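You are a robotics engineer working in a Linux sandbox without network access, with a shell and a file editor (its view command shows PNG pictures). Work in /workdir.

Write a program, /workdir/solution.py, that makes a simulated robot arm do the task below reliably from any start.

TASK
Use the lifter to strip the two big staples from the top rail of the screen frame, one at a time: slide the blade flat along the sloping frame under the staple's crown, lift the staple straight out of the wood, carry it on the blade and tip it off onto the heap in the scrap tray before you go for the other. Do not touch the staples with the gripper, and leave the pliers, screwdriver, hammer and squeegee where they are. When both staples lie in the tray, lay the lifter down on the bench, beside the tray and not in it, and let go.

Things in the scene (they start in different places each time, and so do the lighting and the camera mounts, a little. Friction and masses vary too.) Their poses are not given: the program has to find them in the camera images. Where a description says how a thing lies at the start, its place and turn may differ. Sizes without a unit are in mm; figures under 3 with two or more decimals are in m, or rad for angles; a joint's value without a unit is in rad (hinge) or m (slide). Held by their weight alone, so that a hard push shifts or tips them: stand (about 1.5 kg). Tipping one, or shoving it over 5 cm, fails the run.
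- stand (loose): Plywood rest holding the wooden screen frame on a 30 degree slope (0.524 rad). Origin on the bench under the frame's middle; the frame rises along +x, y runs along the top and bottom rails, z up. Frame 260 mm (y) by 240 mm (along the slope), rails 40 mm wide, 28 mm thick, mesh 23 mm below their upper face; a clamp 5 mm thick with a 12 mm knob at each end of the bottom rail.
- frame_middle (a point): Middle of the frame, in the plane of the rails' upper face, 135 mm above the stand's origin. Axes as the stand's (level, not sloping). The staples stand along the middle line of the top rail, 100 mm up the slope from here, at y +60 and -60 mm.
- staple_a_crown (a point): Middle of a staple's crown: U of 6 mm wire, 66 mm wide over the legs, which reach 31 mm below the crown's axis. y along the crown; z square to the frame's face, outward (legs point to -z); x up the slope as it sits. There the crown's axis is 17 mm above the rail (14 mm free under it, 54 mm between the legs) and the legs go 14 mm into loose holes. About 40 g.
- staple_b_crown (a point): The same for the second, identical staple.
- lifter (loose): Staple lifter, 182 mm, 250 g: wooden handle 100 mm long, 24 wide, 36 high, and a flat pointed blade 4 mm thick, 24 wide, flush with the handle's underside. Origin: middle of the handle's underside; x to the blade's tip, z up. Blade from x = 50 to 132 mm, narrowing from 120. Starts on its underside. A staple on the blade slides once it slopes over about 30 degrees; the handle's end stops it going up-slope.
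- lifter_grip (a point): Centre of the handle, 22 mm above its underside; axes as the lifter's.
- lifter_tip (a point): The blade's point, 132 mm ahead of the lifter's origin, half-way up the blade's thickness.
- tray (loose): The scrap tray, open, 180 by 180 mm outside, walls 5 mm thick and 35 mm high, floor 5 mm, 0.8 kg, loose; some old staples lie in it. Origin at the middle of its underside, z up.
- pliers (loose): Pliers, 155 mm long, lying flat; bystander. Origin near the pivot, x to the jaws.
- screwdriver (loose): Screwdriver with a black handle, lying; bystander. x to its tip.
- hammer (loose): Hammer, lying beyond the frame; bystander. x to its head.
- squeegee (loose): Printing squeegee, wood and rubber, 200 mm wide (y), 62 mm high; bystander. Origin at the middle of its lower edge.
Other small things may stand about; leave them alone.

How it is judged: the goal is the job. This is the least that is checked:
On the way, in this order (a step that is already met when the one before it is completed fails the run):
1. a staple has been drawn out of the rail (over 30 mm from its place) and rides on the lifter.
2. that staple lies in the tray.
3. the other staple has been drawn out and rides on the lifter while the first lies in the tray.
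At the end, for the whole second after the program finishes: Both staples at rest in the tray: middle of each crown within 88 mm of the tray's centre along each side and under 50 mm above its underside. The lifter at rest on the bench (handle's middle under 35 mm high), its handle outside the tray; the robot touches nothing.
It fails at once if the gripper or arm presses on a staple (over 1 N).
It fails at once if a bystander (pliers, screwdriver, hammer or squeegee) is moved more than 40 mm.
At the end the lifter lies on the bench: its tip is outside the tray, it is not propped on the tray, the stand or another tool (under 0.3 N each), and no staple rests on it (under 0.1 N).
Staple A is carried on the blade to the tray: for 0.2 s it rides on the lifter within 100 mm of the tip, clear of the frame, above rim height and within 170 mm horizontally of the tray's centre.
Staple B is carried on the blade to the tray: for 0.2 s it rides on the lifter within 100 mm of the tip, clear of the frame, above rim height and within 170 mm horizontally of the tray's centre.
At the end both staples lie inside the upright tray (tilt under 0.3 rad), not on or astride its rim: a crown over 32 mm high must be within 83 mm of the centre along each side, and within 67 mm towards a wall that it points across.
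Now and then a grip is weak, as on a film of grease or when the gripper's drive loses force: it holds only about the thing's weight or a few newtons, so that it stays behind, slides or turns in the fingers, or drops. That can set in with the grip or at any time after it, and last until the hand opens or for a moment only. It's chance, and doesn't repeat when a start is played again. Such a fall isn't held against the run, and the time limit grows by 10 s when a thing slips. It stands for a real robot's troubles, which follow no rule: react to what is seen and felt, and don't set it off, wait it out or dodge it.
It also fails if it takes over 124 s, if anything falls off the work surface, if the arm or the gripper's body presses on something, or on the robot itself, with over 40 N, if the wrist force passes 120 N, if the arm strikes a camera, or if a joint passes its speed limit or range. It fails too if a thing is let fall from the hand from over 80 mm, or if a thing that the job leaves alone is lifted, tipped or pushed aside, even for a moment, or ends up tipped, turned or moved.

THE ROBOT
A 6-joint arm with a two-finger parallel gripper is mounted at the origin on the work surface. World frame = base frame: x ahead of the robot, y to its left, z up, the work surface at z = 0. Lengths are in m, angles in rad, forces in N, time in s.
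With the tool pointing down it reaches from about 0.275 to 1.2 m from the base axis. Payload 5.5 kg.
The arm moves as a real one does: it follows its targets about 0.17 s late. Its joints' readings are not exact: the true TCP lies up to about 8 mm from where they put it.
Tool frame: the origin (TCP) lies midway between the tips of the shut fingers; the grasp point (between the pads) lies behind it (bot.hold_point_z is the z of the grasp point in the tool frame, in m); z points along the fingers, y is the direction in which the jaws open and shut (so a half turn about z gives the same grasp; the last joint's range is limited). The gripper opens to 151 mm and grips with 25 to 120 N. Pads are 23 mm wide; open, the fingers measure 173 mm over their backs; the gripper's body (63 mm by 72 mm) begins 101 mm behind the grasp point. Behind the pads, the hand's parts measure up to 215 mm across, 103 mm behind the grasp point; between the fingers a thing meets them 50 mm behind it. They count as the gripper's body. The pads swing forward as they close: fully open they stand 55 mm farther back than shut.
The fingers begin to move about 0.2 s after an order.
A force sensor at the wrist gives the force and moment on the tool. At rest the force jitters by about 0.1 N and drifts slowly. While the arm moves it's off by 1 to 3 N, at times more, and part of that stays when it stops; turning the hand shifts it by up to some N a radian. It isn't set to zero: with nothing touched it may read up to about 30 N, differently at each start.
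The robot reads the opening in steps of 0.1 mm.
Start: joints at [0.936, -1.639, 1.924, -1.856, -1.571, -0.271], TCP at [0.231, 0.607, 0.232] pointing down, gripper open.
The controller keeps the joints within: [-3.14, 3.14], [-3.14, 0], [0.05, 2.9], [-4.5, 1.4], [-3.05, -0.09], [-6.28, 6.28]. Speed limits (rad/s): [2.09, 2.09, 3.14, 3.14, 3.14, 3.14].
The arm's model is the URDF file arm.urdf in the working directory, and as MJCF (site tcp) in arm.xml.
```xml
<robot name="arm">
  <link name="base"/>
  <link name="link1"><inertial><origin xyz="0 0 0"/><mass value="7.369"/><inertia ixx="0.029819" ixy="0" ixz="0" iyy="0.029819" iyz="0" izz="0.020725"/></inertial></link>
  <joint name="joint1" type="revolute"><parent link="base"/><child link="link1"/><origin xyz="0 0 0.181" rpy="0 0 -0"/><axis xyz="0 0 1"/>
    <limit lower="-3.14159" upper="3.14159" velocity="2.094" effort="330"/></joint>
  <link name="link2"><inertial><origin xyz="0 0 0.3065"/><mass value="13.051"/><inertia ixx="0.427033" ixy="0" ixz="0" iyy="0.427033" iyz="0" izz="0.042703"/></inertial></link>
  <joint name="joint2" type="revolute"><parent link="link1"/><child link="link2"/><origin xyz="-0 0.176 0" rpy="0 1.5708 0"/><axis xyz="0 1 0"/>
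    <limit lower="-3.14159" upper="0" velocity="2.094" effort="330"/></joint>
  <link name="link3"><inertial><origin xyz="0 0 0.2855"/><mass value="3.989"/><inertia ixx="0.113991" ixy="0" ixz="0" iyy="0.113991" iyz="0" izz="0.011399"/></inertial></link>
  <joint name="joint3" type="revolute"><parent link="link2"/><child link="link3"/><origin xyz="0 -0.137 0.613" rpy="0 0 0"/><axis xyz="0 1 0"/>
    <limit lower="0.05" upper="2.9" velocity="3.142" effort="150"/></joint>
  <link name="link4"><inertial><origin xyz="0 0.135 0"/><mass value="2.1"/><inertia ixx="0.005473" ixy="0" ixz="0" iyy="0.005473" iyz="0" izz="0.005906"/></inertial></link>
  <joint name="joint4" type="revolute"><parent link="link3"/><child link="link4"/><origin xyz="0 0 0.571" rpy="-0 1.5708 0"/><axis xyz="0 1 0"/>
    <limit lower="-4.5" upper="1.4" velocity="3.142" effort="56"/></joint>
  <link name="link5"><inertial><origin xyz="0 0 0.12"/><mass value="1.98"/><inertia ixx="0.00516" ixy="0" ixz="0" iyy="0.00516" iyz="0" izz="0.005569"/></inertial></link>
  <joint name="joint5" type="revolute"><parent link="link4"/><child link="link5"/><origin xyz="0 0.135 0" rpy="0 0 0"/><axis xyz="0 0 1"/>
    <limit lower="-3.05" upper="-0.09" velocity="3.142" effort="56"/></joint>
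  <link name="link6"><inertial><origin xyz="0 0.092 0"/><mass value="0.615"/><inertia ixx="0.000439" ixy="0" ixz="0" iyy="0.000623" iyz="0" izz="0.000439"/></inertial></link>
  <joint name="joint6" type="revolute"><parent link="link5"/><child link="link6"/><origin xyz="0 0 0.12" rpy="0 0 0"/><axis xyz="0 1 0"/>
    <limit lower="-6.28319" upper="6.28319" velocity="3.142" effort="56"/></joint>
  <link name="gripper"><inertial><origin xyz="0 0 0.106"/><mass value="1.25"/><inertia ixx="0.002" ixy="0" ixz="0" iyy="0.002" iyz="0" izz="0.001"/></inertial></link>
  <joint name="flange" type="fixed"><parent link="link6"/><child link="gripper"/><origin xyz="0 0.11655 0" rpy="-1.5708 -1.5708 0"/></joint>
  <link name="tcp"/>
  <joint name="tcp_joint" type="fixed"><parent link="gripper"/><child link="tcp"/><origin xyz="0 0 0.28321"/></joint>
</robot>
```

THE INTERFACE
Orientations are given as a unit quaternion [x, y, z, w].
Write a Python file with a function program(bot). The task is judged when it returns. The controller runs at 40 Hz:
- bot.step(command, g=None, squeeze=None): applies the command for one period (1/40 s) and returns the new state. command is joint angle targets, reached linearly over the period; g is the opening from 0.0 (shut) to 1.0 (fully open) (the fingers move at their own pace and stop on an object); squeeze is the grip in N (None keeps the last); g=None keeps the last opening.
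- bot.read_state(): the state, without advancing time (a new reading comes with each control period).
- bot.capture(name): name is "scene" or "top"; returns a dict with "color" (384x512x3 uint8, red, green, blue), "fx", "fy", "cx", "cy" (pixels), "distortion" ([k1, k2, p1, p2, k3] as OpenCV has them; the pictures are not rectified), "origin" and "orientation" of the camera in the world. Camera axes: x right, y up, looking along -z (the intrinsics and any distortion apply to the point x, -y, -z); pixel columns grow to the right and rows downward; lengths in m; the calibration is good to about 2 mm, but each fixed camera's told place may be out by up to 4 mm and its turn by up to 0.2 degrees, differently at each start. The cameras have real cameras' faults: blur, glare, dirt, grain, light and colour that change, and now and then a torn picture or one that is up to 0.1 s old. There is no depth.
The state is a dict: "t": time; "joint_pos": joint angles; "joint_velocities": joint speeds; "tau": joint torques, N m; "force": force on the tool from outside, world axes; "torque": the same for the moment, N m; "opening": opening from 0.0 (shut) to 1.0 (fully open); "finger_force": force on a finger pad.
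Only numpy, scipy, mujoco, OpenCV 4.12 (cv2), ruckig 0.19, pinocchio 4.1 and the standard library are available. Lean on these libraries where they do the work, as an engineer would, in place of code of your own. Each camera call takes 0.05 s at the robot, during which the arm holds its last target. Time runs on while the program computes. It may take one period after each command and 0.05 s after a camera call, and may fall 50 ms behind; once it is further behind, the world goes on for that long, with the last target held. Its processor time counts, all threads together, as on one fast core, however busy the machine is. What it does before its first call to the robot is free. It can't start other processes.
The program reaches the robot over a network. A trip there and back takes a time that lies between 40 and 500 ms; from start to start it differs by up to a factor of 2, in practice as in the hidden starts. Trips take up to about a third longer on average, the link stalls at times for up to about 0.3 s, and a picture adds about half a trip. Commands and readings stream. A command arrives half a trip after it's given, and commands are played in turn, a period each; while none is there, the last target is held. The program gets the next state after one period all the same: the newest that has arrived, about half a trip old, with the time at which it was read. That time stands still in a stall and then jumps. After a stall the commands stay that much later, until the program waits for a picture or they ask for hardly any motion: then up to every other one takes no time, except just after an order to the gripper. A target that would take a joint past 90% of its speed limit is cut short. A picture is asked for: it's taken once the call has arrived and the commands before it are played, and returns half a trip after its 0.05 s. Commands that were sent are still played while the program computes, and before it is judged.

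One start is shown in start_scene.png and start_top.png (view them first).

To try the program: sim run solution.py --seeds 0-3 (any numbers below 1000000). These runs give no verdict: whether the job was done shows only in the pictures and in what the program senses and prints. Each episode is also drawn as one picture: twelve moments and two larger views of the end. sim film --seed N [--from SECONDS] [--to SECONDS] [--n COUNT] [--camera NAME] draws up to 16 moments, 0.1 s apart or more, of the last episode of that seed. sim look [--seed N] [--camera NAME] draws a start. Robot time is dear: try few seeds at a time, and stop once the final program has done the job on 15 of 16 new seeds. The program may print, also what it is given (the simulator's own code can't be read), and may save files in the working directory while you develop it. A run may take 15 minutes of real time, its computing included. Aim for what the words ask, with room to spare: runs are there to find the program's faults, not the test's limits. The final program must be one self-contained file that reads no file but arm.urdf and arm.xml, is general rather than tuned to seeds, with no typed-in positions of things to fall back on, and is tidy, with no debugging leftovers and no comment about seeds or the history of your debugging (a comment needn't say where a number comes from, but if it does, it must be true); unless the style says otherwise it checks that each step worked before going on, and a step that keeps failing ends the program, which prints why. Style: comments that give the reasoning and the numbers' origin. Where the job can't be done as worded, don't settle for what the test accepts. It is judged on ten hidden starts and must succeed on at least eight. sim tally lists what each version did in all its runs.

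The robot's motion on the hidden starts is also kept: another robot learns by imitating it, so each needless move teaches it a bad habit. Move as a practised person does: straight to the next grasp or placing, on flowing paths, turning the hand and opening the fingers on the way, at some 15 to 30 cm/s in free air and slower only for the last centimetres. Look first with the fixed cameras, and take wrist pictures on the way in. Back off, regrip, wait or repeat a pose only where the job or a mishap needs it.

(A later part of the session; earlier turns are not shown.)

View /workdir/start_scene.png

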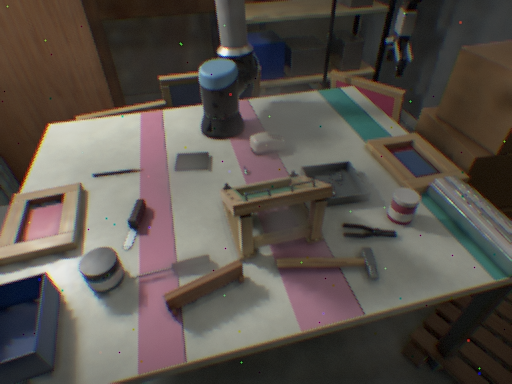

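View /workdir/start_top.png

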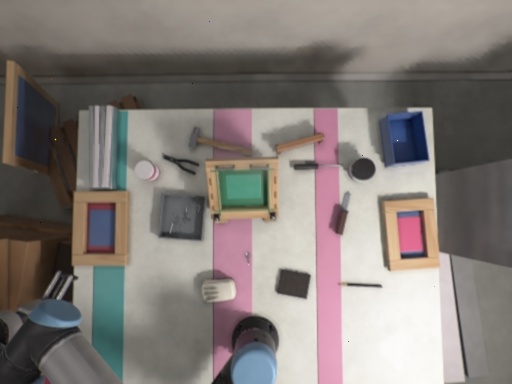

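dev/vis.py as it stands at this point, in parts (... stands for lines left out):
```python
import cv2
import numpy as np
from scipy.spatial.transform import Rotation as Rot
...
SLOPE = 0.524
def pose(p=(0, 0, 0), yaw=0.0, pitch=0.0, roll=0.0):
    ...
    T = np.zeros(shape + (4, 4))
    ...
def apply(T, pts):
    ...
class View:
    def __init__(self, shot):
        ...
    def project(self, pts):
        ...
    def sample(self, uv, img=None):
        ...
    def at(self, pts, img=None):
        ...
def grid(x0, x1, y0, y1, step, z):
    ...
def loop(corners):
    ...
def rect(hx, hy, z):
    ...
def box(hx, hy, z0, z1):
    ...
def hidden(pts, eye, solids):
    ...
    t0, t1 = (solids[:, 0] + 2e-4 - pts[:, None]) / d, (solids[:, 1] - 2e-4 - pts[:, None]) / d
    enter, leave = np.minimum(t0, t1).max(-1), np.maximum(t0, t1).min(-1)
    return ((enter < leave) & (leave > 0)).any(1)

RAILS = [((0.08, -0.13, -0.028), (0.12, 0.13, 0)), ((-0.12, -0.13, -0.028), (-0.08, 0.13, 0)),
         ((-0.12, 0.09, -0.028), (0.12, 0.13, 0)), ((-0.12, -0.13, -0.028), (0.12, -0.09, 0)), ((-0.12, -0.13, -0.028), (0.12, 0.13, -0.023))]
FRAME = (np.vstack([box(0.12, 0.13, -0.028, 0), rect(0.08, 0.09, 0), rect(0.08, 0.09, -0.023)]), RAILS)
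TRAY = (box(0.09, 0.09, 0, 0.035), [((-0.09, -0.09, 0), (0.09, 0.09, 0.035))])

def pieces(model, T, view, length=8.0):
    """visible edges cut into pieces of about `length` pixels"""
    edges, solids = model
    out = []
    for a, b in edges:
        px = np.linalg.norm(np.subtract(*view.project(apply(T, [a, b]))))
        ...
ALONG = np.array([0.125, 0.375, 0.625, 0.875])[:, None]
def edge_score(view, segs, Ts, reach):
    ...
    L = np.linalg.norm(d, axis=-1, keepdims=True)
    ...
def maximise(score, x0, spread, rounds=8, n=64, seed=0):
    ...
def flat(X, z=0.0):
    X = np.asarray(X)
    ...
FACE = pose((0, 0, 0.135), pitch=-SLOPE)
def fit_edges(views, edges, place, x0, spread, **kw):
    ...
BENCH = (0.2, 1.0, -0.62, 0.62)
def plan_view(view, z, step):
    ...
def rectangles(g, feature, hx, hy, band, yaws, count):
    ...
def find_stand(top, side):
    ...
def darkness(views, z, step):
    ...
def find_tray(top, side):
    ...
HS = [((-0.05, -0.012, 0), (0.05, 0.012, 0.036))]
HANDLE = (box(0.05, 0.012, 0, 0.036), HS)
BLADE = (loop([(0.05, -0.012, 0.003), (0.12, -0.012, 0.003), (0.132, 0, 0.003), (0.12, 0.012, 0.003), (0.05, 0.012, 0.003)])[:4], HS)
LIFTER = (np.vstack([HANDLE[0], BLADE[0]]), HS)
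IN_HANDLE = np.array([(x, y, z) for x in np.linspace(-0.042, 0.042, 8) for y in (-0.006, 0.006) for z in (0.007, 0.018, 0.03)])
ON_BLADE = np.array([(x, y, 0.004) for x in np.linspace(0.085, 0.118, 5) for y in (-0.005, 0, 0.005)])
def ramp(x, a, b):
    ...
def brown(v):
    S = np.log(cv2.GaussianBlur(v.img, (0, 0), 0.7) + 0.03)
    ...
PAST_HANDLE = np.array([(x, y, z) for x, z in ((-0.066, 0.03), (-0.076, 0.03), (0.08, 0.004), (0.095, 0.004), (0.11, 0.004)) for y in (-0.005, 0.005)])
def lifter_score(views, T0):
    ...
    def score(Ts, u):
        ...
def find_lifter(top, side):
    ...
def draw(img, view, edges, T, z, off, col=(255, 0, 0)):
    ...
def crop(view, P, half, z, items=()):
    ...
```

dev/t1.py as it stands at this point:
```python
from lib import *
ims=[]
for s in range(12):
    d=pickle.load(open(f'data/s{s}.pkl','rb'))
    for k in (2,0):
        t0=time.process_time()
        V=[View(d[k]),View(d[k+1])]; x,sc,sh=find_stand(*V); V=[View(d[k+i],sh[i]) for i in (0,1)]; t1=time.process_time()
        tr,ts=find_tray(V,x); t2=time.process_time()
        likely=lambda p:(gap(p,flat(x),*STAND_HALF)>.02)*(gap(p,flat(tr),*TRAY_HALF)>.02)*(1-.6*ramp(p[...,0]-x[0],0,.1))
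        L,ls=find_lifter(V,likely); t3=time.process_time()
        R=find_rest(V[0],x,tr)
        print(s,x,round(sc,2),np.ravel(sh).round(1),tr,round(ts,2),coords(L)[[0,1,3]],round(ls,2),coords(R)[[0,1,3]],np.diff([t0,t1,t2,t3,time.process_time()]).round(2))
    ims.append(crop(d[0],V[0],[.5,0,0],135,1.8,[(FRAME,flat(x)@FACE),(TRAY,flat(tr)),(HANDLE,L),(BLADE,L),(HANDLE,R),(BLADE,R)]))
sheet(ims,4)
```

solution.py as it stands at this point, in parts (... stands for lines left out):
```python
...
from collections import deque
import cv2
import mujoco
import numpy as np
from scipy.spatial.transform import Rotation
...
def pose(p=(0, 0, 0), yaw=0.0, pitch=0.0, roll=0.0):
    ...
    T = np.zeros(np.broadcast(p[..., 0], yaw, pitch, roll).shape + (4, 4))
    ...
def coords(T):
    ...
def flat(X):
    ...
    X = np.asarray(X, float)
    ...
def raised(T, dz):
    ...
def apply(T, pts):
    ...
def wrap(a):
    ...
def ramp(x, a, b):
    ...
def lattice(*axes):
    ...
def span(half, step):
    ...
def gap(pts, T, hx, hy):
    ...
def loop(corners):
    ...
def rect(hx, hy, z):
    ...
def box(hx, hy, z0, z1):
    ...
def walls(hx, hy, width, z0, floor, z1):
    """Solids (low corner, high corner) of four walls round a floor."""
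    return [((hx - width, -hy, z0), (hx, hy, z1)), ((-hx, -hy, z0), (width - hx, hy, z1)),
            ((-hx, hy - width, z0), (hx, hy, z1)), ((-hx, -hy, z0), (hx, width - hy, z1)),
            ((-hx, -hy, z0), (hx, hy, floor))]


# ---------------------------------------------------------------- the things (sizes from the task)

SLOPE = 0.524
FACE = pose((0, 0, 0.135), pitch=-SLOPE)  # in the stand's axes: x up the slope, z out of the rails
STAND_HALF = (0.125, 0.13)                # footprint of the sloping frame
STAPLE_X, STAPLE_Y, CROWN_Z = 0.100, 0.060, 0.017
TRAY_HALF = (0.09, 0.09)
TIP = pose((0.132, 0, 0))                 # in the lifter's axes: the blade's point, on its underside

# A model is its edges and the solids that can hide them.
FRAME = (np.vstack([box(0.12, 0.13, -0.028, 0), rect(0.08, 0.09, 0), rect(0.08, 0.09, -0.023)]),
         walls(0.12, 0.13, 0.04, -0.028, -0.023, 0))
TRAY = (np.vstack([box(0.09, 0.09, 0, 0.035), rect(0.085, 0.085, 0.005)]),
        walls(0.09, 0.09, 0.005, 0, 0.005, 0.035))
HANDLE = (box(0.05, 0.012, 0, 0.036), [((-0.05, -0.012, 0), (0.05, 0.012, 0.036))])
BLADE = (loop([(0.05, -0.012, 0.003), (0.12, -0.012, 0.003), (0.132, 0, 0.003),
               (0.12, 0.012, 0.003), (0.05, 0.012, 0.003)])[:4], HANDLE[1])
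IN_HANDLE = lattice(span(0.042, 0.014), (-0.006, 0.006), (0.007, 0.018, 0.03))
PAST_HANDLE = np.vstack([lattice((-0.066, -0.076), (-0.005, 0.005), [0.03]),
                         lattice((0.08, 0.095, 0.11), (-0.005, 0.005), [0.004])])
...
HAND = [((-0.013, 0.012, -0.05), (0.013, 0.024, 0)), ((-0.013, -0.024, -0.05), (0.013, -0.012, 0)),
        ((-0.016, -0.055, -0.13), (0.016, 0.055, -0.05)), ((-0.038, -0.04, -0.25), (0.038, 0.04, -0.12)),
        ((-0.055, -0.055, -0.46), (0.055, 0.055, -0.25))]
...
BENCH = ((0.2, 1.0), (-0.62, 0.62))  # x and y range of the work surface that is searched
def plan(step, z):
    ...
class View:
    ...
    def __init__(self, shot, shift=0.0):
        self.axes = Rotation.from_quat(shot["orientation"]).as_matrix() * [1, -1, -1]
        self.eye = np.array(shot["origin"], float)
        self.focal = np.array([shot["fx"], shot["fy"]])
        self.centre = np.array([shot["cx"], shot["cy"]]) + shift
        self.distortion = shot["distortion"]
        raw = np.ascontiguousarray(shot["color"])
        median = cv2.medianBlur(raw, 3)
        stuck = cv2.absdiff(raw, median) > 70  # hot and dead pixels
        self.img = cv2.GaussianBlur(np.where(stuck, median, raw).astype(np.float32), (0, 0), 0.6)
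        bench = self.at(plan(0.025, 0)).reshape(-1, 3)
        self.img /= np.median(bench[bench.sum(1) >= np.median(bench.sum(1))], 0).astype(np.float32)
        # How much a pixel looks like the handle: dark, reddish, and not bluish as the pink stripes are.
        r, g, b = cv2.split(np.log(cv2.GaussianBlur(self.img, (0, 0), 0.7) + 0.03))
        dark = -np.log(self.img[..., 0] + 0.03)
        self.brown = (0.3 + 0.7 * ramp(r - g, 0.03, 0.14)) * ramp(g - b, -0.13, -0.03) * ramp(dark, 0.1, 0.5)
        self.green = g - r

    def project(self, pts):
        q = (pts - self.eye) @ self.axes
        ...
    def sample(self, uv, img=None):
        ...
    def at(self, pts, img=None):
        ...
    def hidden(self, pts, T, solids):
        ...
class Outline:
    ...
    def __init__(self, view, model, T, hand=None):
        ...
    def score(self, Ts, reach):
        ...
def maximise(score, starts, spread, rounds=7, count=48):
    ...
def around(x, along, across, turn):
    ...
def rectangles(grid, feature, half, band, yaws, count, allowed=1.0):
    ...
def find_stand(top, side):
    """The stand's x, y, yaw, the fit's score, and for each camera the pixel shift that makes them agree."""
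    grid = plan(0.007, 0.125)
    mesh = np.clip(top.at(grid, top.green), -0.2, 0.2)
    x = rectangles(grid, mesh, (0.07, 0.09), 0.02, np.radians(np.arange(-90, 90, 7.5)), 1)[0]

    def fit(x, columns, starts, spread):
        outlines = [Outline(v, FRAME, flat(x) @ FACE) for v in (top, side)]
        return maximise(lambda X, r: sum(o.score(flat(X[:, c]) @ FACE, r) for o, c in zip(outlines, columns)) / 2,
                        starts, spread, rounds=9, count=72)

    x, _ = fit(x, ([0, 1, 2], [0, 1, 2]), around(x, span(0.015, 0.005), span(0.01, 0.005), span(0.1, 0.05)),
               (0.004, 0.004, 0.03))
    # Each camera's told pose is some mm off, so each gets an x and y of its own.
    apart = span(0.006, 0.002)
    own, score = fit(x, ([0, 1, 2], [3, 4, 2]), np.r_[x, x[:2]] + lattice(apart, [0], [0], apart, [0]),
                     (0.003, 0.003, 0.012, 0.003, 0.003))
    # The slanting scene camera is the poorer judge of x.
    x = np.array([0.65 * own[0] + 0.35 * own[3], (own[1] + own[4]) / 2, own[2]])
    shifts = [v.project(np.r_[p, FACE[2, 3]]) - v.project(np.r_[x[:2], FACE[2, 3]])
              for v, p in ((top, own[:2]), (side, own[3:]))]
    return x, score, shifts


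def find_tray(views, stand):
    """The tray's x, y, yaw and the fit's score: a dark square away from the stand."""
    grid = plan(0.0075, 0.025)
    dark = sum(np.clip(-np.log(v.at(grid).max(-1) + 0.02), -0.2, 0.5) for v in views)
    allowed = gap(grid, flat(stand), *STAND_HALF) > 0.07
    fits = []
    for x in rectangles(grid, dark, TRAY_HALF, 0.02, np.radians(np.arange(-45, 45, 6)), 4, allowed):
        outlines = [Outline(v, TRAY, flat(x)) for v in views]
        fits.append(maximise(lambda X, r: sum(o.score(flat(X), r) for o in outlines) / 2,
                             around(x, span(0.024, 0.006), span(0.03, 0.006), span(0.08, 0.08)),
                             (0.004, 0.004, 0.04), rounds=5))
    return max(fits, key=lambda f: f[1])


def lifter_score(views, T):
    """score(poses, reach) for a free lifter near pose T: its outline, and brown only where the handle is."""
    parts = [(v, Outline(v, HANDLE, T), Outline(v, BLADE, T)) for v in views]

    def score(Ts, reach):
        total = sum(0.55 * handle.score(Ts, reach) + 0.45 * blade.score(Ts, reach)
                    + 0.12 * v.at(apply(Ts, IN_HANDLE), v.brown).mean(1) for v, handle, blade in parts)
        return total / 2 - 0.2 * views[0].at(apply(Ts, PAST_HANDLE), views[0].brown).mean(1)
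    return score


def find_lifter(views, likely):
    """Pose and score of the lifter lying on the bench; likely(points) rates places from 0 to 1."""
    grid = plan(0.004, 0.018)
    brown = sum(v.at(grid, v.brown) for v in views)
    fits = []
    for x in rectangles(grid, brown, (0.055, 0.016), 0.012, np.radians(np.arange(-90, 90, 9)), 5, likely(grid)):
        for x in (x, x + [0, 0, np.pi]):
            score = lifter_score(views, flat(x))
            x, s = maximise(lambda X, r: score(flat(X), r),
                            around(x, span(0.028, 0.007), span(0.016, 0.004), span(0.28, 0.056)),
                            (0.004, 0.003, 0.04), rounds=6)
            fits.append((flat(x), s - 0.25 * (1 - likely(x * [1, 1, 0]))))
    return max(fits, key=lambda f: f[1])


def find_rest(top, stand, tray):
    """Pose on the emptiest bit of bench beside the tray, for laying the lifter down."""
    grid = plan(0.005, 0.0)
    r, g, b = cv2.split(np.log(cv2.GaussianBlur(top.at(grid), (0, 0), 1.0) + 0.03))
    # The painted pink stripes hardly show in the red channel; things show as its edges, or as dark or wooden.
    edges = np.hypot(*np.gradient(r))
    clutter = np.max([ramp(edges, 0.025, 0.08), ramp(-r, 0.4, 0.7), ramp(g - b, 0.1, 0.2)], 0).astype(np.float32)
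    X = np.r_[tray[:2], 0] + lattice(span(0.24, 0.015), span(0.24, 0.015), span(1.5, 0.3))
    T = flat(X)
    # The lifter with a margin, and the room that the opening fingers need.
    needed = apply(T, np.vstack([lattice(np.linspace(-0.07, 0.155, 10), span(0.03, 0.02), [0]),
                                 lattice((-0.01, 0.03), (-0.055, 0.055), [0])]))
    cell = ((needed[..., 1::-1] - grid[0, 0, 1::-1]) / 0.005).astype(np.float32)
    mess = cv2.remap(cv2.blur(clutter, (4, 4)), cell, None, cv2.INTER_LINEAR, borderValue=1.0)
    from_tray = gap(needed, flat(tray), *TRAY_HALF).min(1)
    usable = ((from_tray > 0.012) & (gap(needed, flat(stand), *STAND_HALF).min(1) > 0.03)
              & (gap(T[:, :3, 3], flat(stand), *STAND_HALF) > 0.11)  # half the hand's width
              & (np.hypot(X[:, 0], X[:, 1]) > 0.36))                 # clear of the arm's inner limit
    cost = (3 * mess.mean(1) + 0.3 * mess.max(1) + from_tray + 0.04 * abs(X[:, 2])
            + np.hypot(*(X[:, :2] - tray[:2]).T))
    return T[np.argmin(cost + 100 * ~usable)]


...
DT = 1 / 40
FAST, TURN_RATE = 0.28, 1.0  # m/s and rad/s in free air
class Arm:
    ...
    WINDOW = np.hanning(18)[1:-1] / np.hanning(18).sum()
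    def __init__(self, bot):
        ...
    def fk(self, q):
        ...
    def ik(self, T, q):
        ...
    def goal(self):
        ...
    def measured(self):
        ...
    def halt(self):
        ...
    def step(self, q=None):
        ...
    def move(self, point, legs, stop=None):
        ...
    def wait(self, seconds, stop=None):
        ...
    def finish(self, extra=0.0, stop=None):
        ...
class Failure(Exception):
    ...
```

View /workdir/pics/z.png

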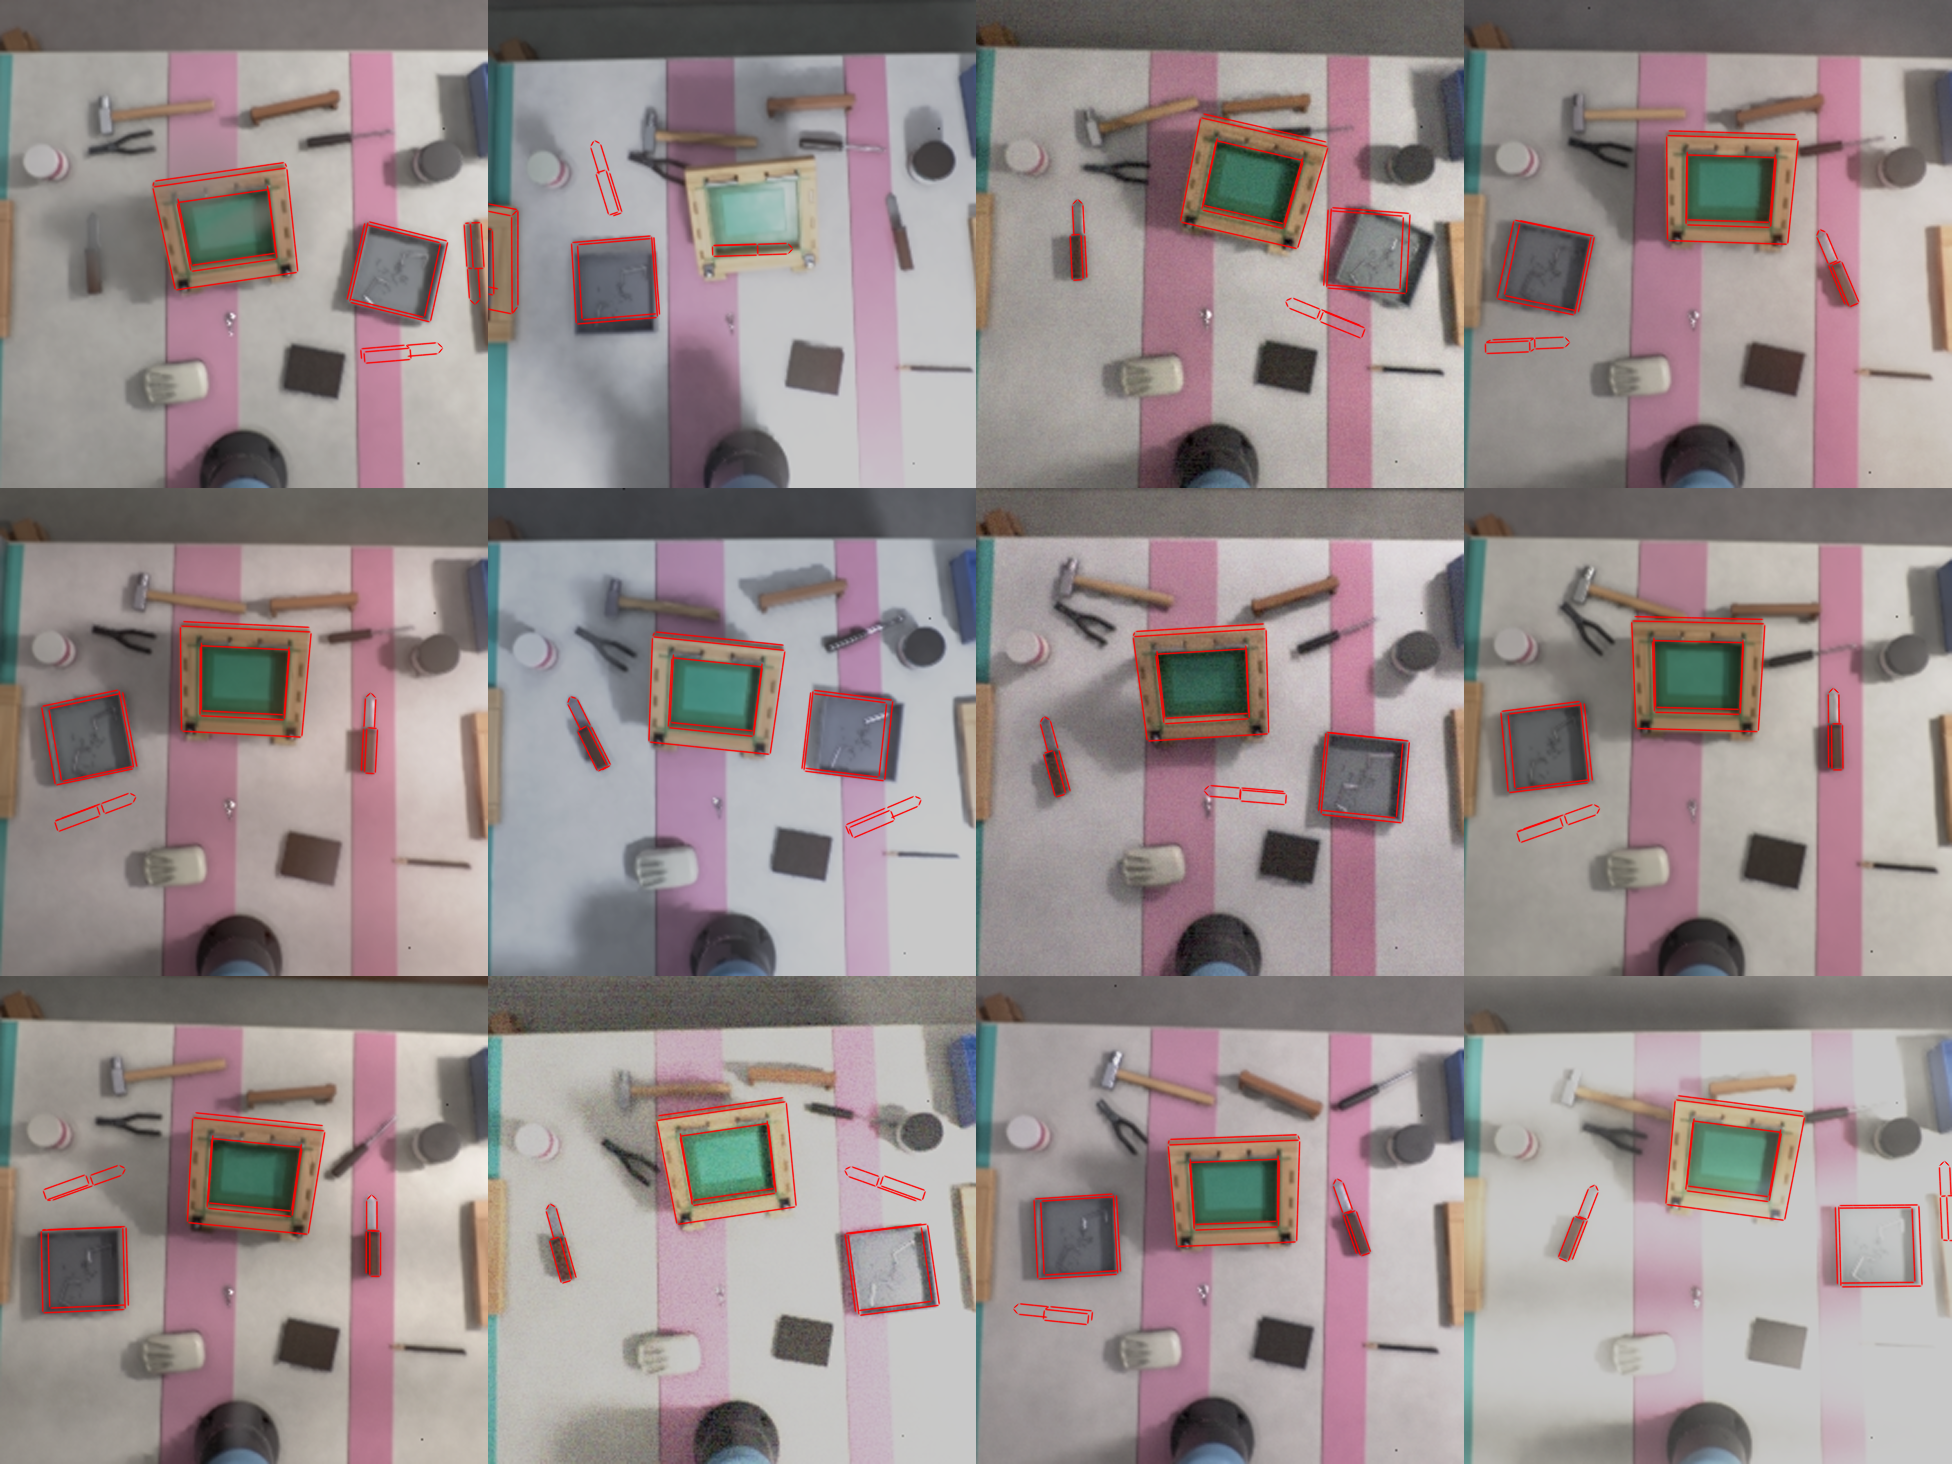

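```bash
cd /workdir; python - <<'E'
s=open('solution.py').read()
def rep(a,b,n=1):
    global s
    assert s.count(a)>=1,a
    s=s.replace(a,b)
rep('''TRAY = (np.vstack([box(0.09, 0.09, 0, 0.035), rect(0.085, 0.085, 0.005)]),
        walls(0.09, 0.09, 0.005, 0, 0.005, 0.035))''','''TRAY = (box(0.09, 0.09, 0, 0.035), [((-0.09, -0.09, 0), (0.09, 0.09, 0.035))])
STAND_BULK = [((-0.125, -0.13, 0), (0.0, 0.13, 0.135)), ((0.0, -0.13, 0), (0.125, 0.13, 0.195))]''')
rep('''        self.green = g - r
''','''        self.green = g - r
        self.wooden = ramp(r - b, 0.1, 0.3) * ramp(g - b, -0.03, 0.05)
        self.dark = -np.log(np.maximum(np.maximum(self.img[..., 0], self.img[..., 1]), self.img[..., 2]) + 0.03)
''')
rep('''        dark = -np.log(self.img[..., 0] + 0.03)
        self.brown = (0.3 + 0.7 * ramp(r - g, 0.03, 0.14)) * ramp(g - b, -0.13, -0.03) * ramp(dark, 0.1, 0.5)
        self.green = g - r
        self.wooden = ramp(r - b, 0.1, 0.3) * ramp(g - b, -0.03, 0.05)
        self.dark = -np.log(np.maximum(np.maximum(self.img[..., 0], self.img[..., 1]), self.img[..., 2]) + 0.03)
''','''        self.brown = (0.3 + 0.7 * ramp(r - g, 0.03, 0.14)) * ramp(g - b, -0.13, -0.03) * ramp(self.dark, 0.1, 0.5)
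        self.wooden = ramp(r - b, 0.1, 0.3) * ramp(g - b, -0.03, 0.05)
        self.green = g - r
''')
rep('''        # How much a pixel looks like the handle: dark, reddish, and not bluish as the pink stripes are.
        r, g, b = cv2.split(np.log(cv2.GaussianBlur(self.img, (0, 0), 0.7) + 0.03))
''','''        r, g, b = cv2.split(np.log(cv2.GaussianBlur(self.img, (0, 0), 0.7) + 0.03))
        self.dark = -np.log(self.img[..., 0] + 0.03)  # in red, where the bench's pink stripes hardly show
        # How much a pixel looks like the handle: dark, reddish, and not bluish as the stripes are.
''')
a=s.index('    mesh = np.clip(top.at(grid, top.green)');b=s.index('    # Each camera\'s told pose')
s=s[:a]+'''    mesh = np.clip(top.at(grid, top.green), -0.1, 0.1) - 0.1 * top.at(grid, top.wooden)  # green within wood

    def fit(x, columns, starts, spread, rounds):
        outlines = [Outline(v, FRAME, flat(x) @ FACE) for v in (top, side)]
        return maximise(lambda X, r: sum(o.score(flat(X[:, c]) @ FACE, r) for o, c in zip(outlines, columns)) / 2,
                        starts, spread, rounds, count=72)

    fits = [fit(x, ([0, 1, 2], [0, 1, 2]), around(x, span(0.018, 0.006), span(0.012, 0.006), span(0.12, 0.06)),
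                (0.004, 0.004, 0.03), 4)
            for x in rectangles(grid, mesh, (0.07, 0.09), 0.02, np.radians(np.arange(-45, 46, 7.5)), 3)]
    x, _ = max(fits, key=lambda f: f[1])
'''+s[b:]
rep("(0.003, 0.003, 0.012, 0.003, 0.003))","(0.003, 0.003, 0.012, 0.003, 0.003), 9)")
a=s.index('    dark = sum(np.clip(-np.log(v.at(grid)');b=s.index('def lifter_score')
s=s[:a]+'''    dark = sum(np.clip(v.at(grid, v.dark), -0.2, 0.8) for v in views)
    allowed = gap(grid, flat(stand), *STAND_HALF) > 0.07
    # Its shadow is as square as it is, but lighter: the tray's own walls must lie on dark pixels.
    ring = np.vstack([a + t * (b - a) for a, b in rect(0.083, 0.083, 0.025) for t in np.arange(0, 1, 0.125)])
    fits = []
    for x in rectangles(grid, dark, TRAY_HALF, 0.02, np.radians(np.arange(-45, 45, 6)), 3, allowed):
        outlines = [Outline(v, TRAY, flat(x)) for v in views]

        def score(X, reach):
            return sum(o.score(flat(X), reach) + 0.2 * np.minimum(v.at(apply(flat(X), ring), v.dark), 1).mean(1)
                       for o, v in zip(outlines, views)) / 2
        fits.append(maximise(score, around(x, span(0.035, 0.007), span(0.035, 0.007), span(0.24, 0.08)),
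                             (0.004, 0.004, 0.04), rounds=6))
    return max(fits, key=lambda f: f[1])


'''+s[b:]
rep('''        return total / 2 - 0.2 * views[0].at(apply(Ts, PAST_HANDLE), views[0].brown).mean(1)
''','''        return total / 2 - 0.2 * top.at(apply(Ts, PAST_HANDLE), wood).mean(1)
''')
rep('''    parts = [(v, Outline(v, HANDLE, T), Outline(v, BLADE, T)) for v in views]
''','''    parts = [(v, Outline(v, HANDLE, T), Outline(v, BLADE, T)) for v in views]
    top = views[0]
    wood = np.maximum(top.brown, top.wooden)
''')
rep("np.radians(np.arange(-90, 90, 9)), 5, likely","np.radians(np.arange(-90, 90, 9)), 6, likely")
a=s.index('def find_rest(');b=s.index('    X = np.r_[tray[:2], 0]')
s=s[:a]+'''def find_rest(views, stand, tray):
    """Pose on the emptiest bit of bench beside the tray, for laying the lifter down."""
    grid = plan(0.005, 0.0)
    points = grid.reshape(-1, 3)
    clutter = np.zeros(grid.shape[:2], np.float32)
    for v in views:
        # Things show as edges, or by being dark or wooden. What the tray and stand hide says nothing.
        dark = cv2.GaussianBlur(v.at(grid, v.dark), (0, 0), 1.0)
        seen = np.max([ramp(np.hypot(*np.gradient(dark)), 0.025, 0.08), ramp(dark, 0.5, 0.8), v.at(grid, v.wooden)], 0)
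        hidden = v.hidden(points, flat(tray), TRAY[1]) | v.hidden(points, flat(stand), STAND_BULK)
        clutter += seen * (1 - cv2.dilate(hidden.reshape(dark.shape).astype(np.uint8), np.ones((7, 7))))
'''+s[b:]
rep("cost = (3 * mess.mean(1) + 0.3 * mess.max(1) + from_tray + 0.04 * abs(X[:, 2])\n            + np.hypot(*(X[:, :2] - tray[:2]).T))",
"cost = 2 * mess.mean(1) + 0.3 * mess.max(1) + 0.04 * abs(X[:, 2]) + gap(needed, flat(tray), 0, 0).mean(1)")
open('solution.py','w').write(s)
E
sed -i 's/find_rest(V\[0\]/find_rest(V/' dev/t1.py; python dev/t1.py
```

View /workdir/pics/z.png

```text
0 [0.526 0.03  0.136] 0.47 [ 0.3 -1.2 -0.3 -1.7] [ 0.436 -0.335 -0.263] 0.63 [ 0.325 -0.519  0.068] 0.5 [ 0.256 -0.41   1.5  ] [0.27 0.14 0.41 0.15]
0 [0.526 0.029 0.137] 0.48 [ 0.2 -1.1 -0.4 -1.6] [ 0.437 -0.335 -0.263] 0.63 [ 0.495 -0.511 -3.113] 0.52 [ 0.257 -0.41   1.5  ] [0.18 0.14 0.42 0.11]
1 [ 0.554 -0.024  0.076] 0.55 [-1.1  0.7 -1.1  1.2] [0.403 0.288 0.009] 0.71 [ 0.488 -0.359  0.152] 0.69 [0.283 0.453 0.   ] [0.18 0.15 0.41 0.11]
1 [ 0.554 -0.024  0.077] 0.55 [-1.2  0.7 -1.1  1.2] [0.403 0.288 0.009] 0.71 [ 0.488 -0.359  0.151] 0.69 [0.283 0.453 0.   ] [0.19 0.16 0.45 0.11]
2 [ 0.62  -0.06  -0.211] 0.51 [ 0.4 -0.6  0.2 -1.2] [ 0.476 -0.372 -0.36 ] 0.65 [0.464 0.319 0.085] 0.61 [ 0.326 -0.282  1.2  ] [0.17 0.15 0.42 0.12]
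2 [ 0.62  -0.06  -0.209] 0.51 [ 0.4 -0.6  0.2 -1.2] [ 0.476 -0.372 -0.36 ] 0.65 [0.464 0.319 0.085] 0.61 [ 0.326 -0.282  1.2  ] [0.15 0.14 0.37 0.13]
3 [ 0.611 -0.044 -0.008] 0.51 [ 0.7  0.1  0.9 -0. ] [ 0.44   0.37  -0.187] 0.63 [ 0.42  -0.308  0.412] 0.57 [ 0.26  0.43 -1.5 ] [0.16 0.13 0.36 0.11]
3 [ 0.611 -0.044 -0.007] 0.51 [ 0.7  0.1  1.  -0. ] [ 0.44   0.37  -0.188] 0.63 [ 0.42  -0.308  0.412] 0.57 [ 0.26  0.43 -1.5 ] [0.17 0.14 0.4  0.1 ]
4 [ 0.597  0.    -0.036] 0.5 [ 0.6 -0.3  0.5 -0.6] [0.479 0.357 0.224] 0.61 [ 0.461 -0.283 -0.056] 0.58 [ 0.314  0.357 -1.2  ] [0.16 0.14 0.4  0.12]
4 [ 0.597  0.    -0.035] 0.49 [ 0.5 -0.3  0.5 -0.6] [0.479 0.357 0.222] 0.61 [ 0.461 -0.283 -0.059] 0.57 [ 0.314  0.357 -1.2  ] [0.18 0.14 0.38 0.1 ]
5 [ 0.567  0.035 -0.116] 0.54 [-0.   0.2  0.1  0.3] [ 0.483 -0.287 -0.149] 0.68 [0.464 0.306 0.463] 0.71 [ 0.333 -0.437  0.   ] [0.17 0.13 0.44 0.13]
5 [ 0.567  0.035 -0.116] 0.54 [-0.1  0.2  0.   0.4] [ 0.483 -0.287 -0.146] 0.69 [0.466 0.306 0.468] 0.71 [ 0.333 -0.437  0.   ] [0.18 0.12 0.41 0.11]
6 [0.591 0.033 0.071] 0.5 [0.4 0.2 0.6 0.2] [ 0.402 -0.316 -0.091] 0.63 [0.401 0.365 0.292] 0.6 [ 0.357 -0.106  1.5  ] [0.15 0.12 0.42 0.13]
6 [0.591 0.033 0.071] 0.5 [0.4 0.2 0.6 0.2] [ 0.402 -0.318 -0.1  ] 0.62 [0.402 0.365 0.301] 0.6 [ 0.357 -0.078  1.5  ] [0.18 0.14 0.42 0.1 ]
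7 [0.607 0.023 0.001] 0.49 [ 0.7 -0.4  0.6 -0.8] [0.456 0.364 0.168] 0.61 [ 0.476 -0.284  0.018] 0.62 [ 0.276  0.364 -1.2  ] [0.17 0.13 0.42 0.1 ]
7 [0.608 0.023 0.   ] 0.49 [ 0.7 -0.4  0.6 -0.8] [0.455 0.363 0.171] 0.61 [ 0.476 -0.284  0.019] 0.62 [ 0.275  0.363 -1.2  ] [0.17 0.12 0.4  0.11]
8 [ 0.586 -0.018 -0.074] 0.48 [0.6 0.3 0.9 0.2] [0.38  0.355 0.071] 0.63 [ 0.432 -0.294  0.01 ] 0.66 [ 0.575  0.4   -1.2  ] [0.18 0.15 0.42 0.11]
8 [ 0.586 -0.018 -0.074] 0.48 [0.6 0.2 0.9 0.2] [0.38  0.356 0.069] 0.63 [ 0.432 -0.294  0.01 ] 0.65 [ 0.56   0.416 -1.2  ] [0.18 0.13 0.41 0.11]
9 [0.612 0.003 0.12 ] 0.54 [ 0.2 -0.7 -0.2 -1.1] [ 0.381 -0.353  0.081] 0.69 [0.42  0.385 0.27 ] 0.64 [ 0.381 -0.128  1.5  ] [0.16 0.13 0.39 0.13]
9 [0.611 0.003 0.12 ] 0.54 [ 0.2 -0.6 -0.1 -1.1] [ 0.381 -0.353  0.081] 0.69 [0.42  0.384 0.274] 0.64 [ 0.381 -0.128  1.5  ] [0.16 0.13 0.41 0.1 ]
10 [ 0.553 -0.033  0.063] 0.51 [0.6 0.2 0.9 0.1] [0.455 0.328 0.094] 0.61 [ 0.478 -0.313  0.352] 0.62 [ 0.29   0.373 -1.5  ] [0.17 0.14 0.38 0.1 ]
10 [ 0.553 -0.033  0.062] 0.51 [0.6 0.2 0.9 0.1] [0.455 0.328 0.1  ] 0.62 [ 0.478 -0.313  0.351] 0.62 [ 0.29   0.373 -1.5  ] [0.17 0.13 0.39 0.12]
11 [ 0.616 -0.054 -0.136] 0.51 [-0.1  0.3  0.   0.6] [ 0.8   -0.607  0.11 ] 0.53 [ 0.457  0.306 -0.363] 0.62 [ 0.875 -0.367  1.5  ] [0.17 0.15 0.4  0.1 ]
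11 [ 0.616 -0.054 -0.139] 0.51 [-0.1  0.3  0.   0.5] [ 0.438 -0.382  0.011] 0.6 [ 0.457  0.306 -0.362] 0.61 [ 0.363 -0.142  1.2  ] [0.19 0.15 0.4  0.1 ]
```

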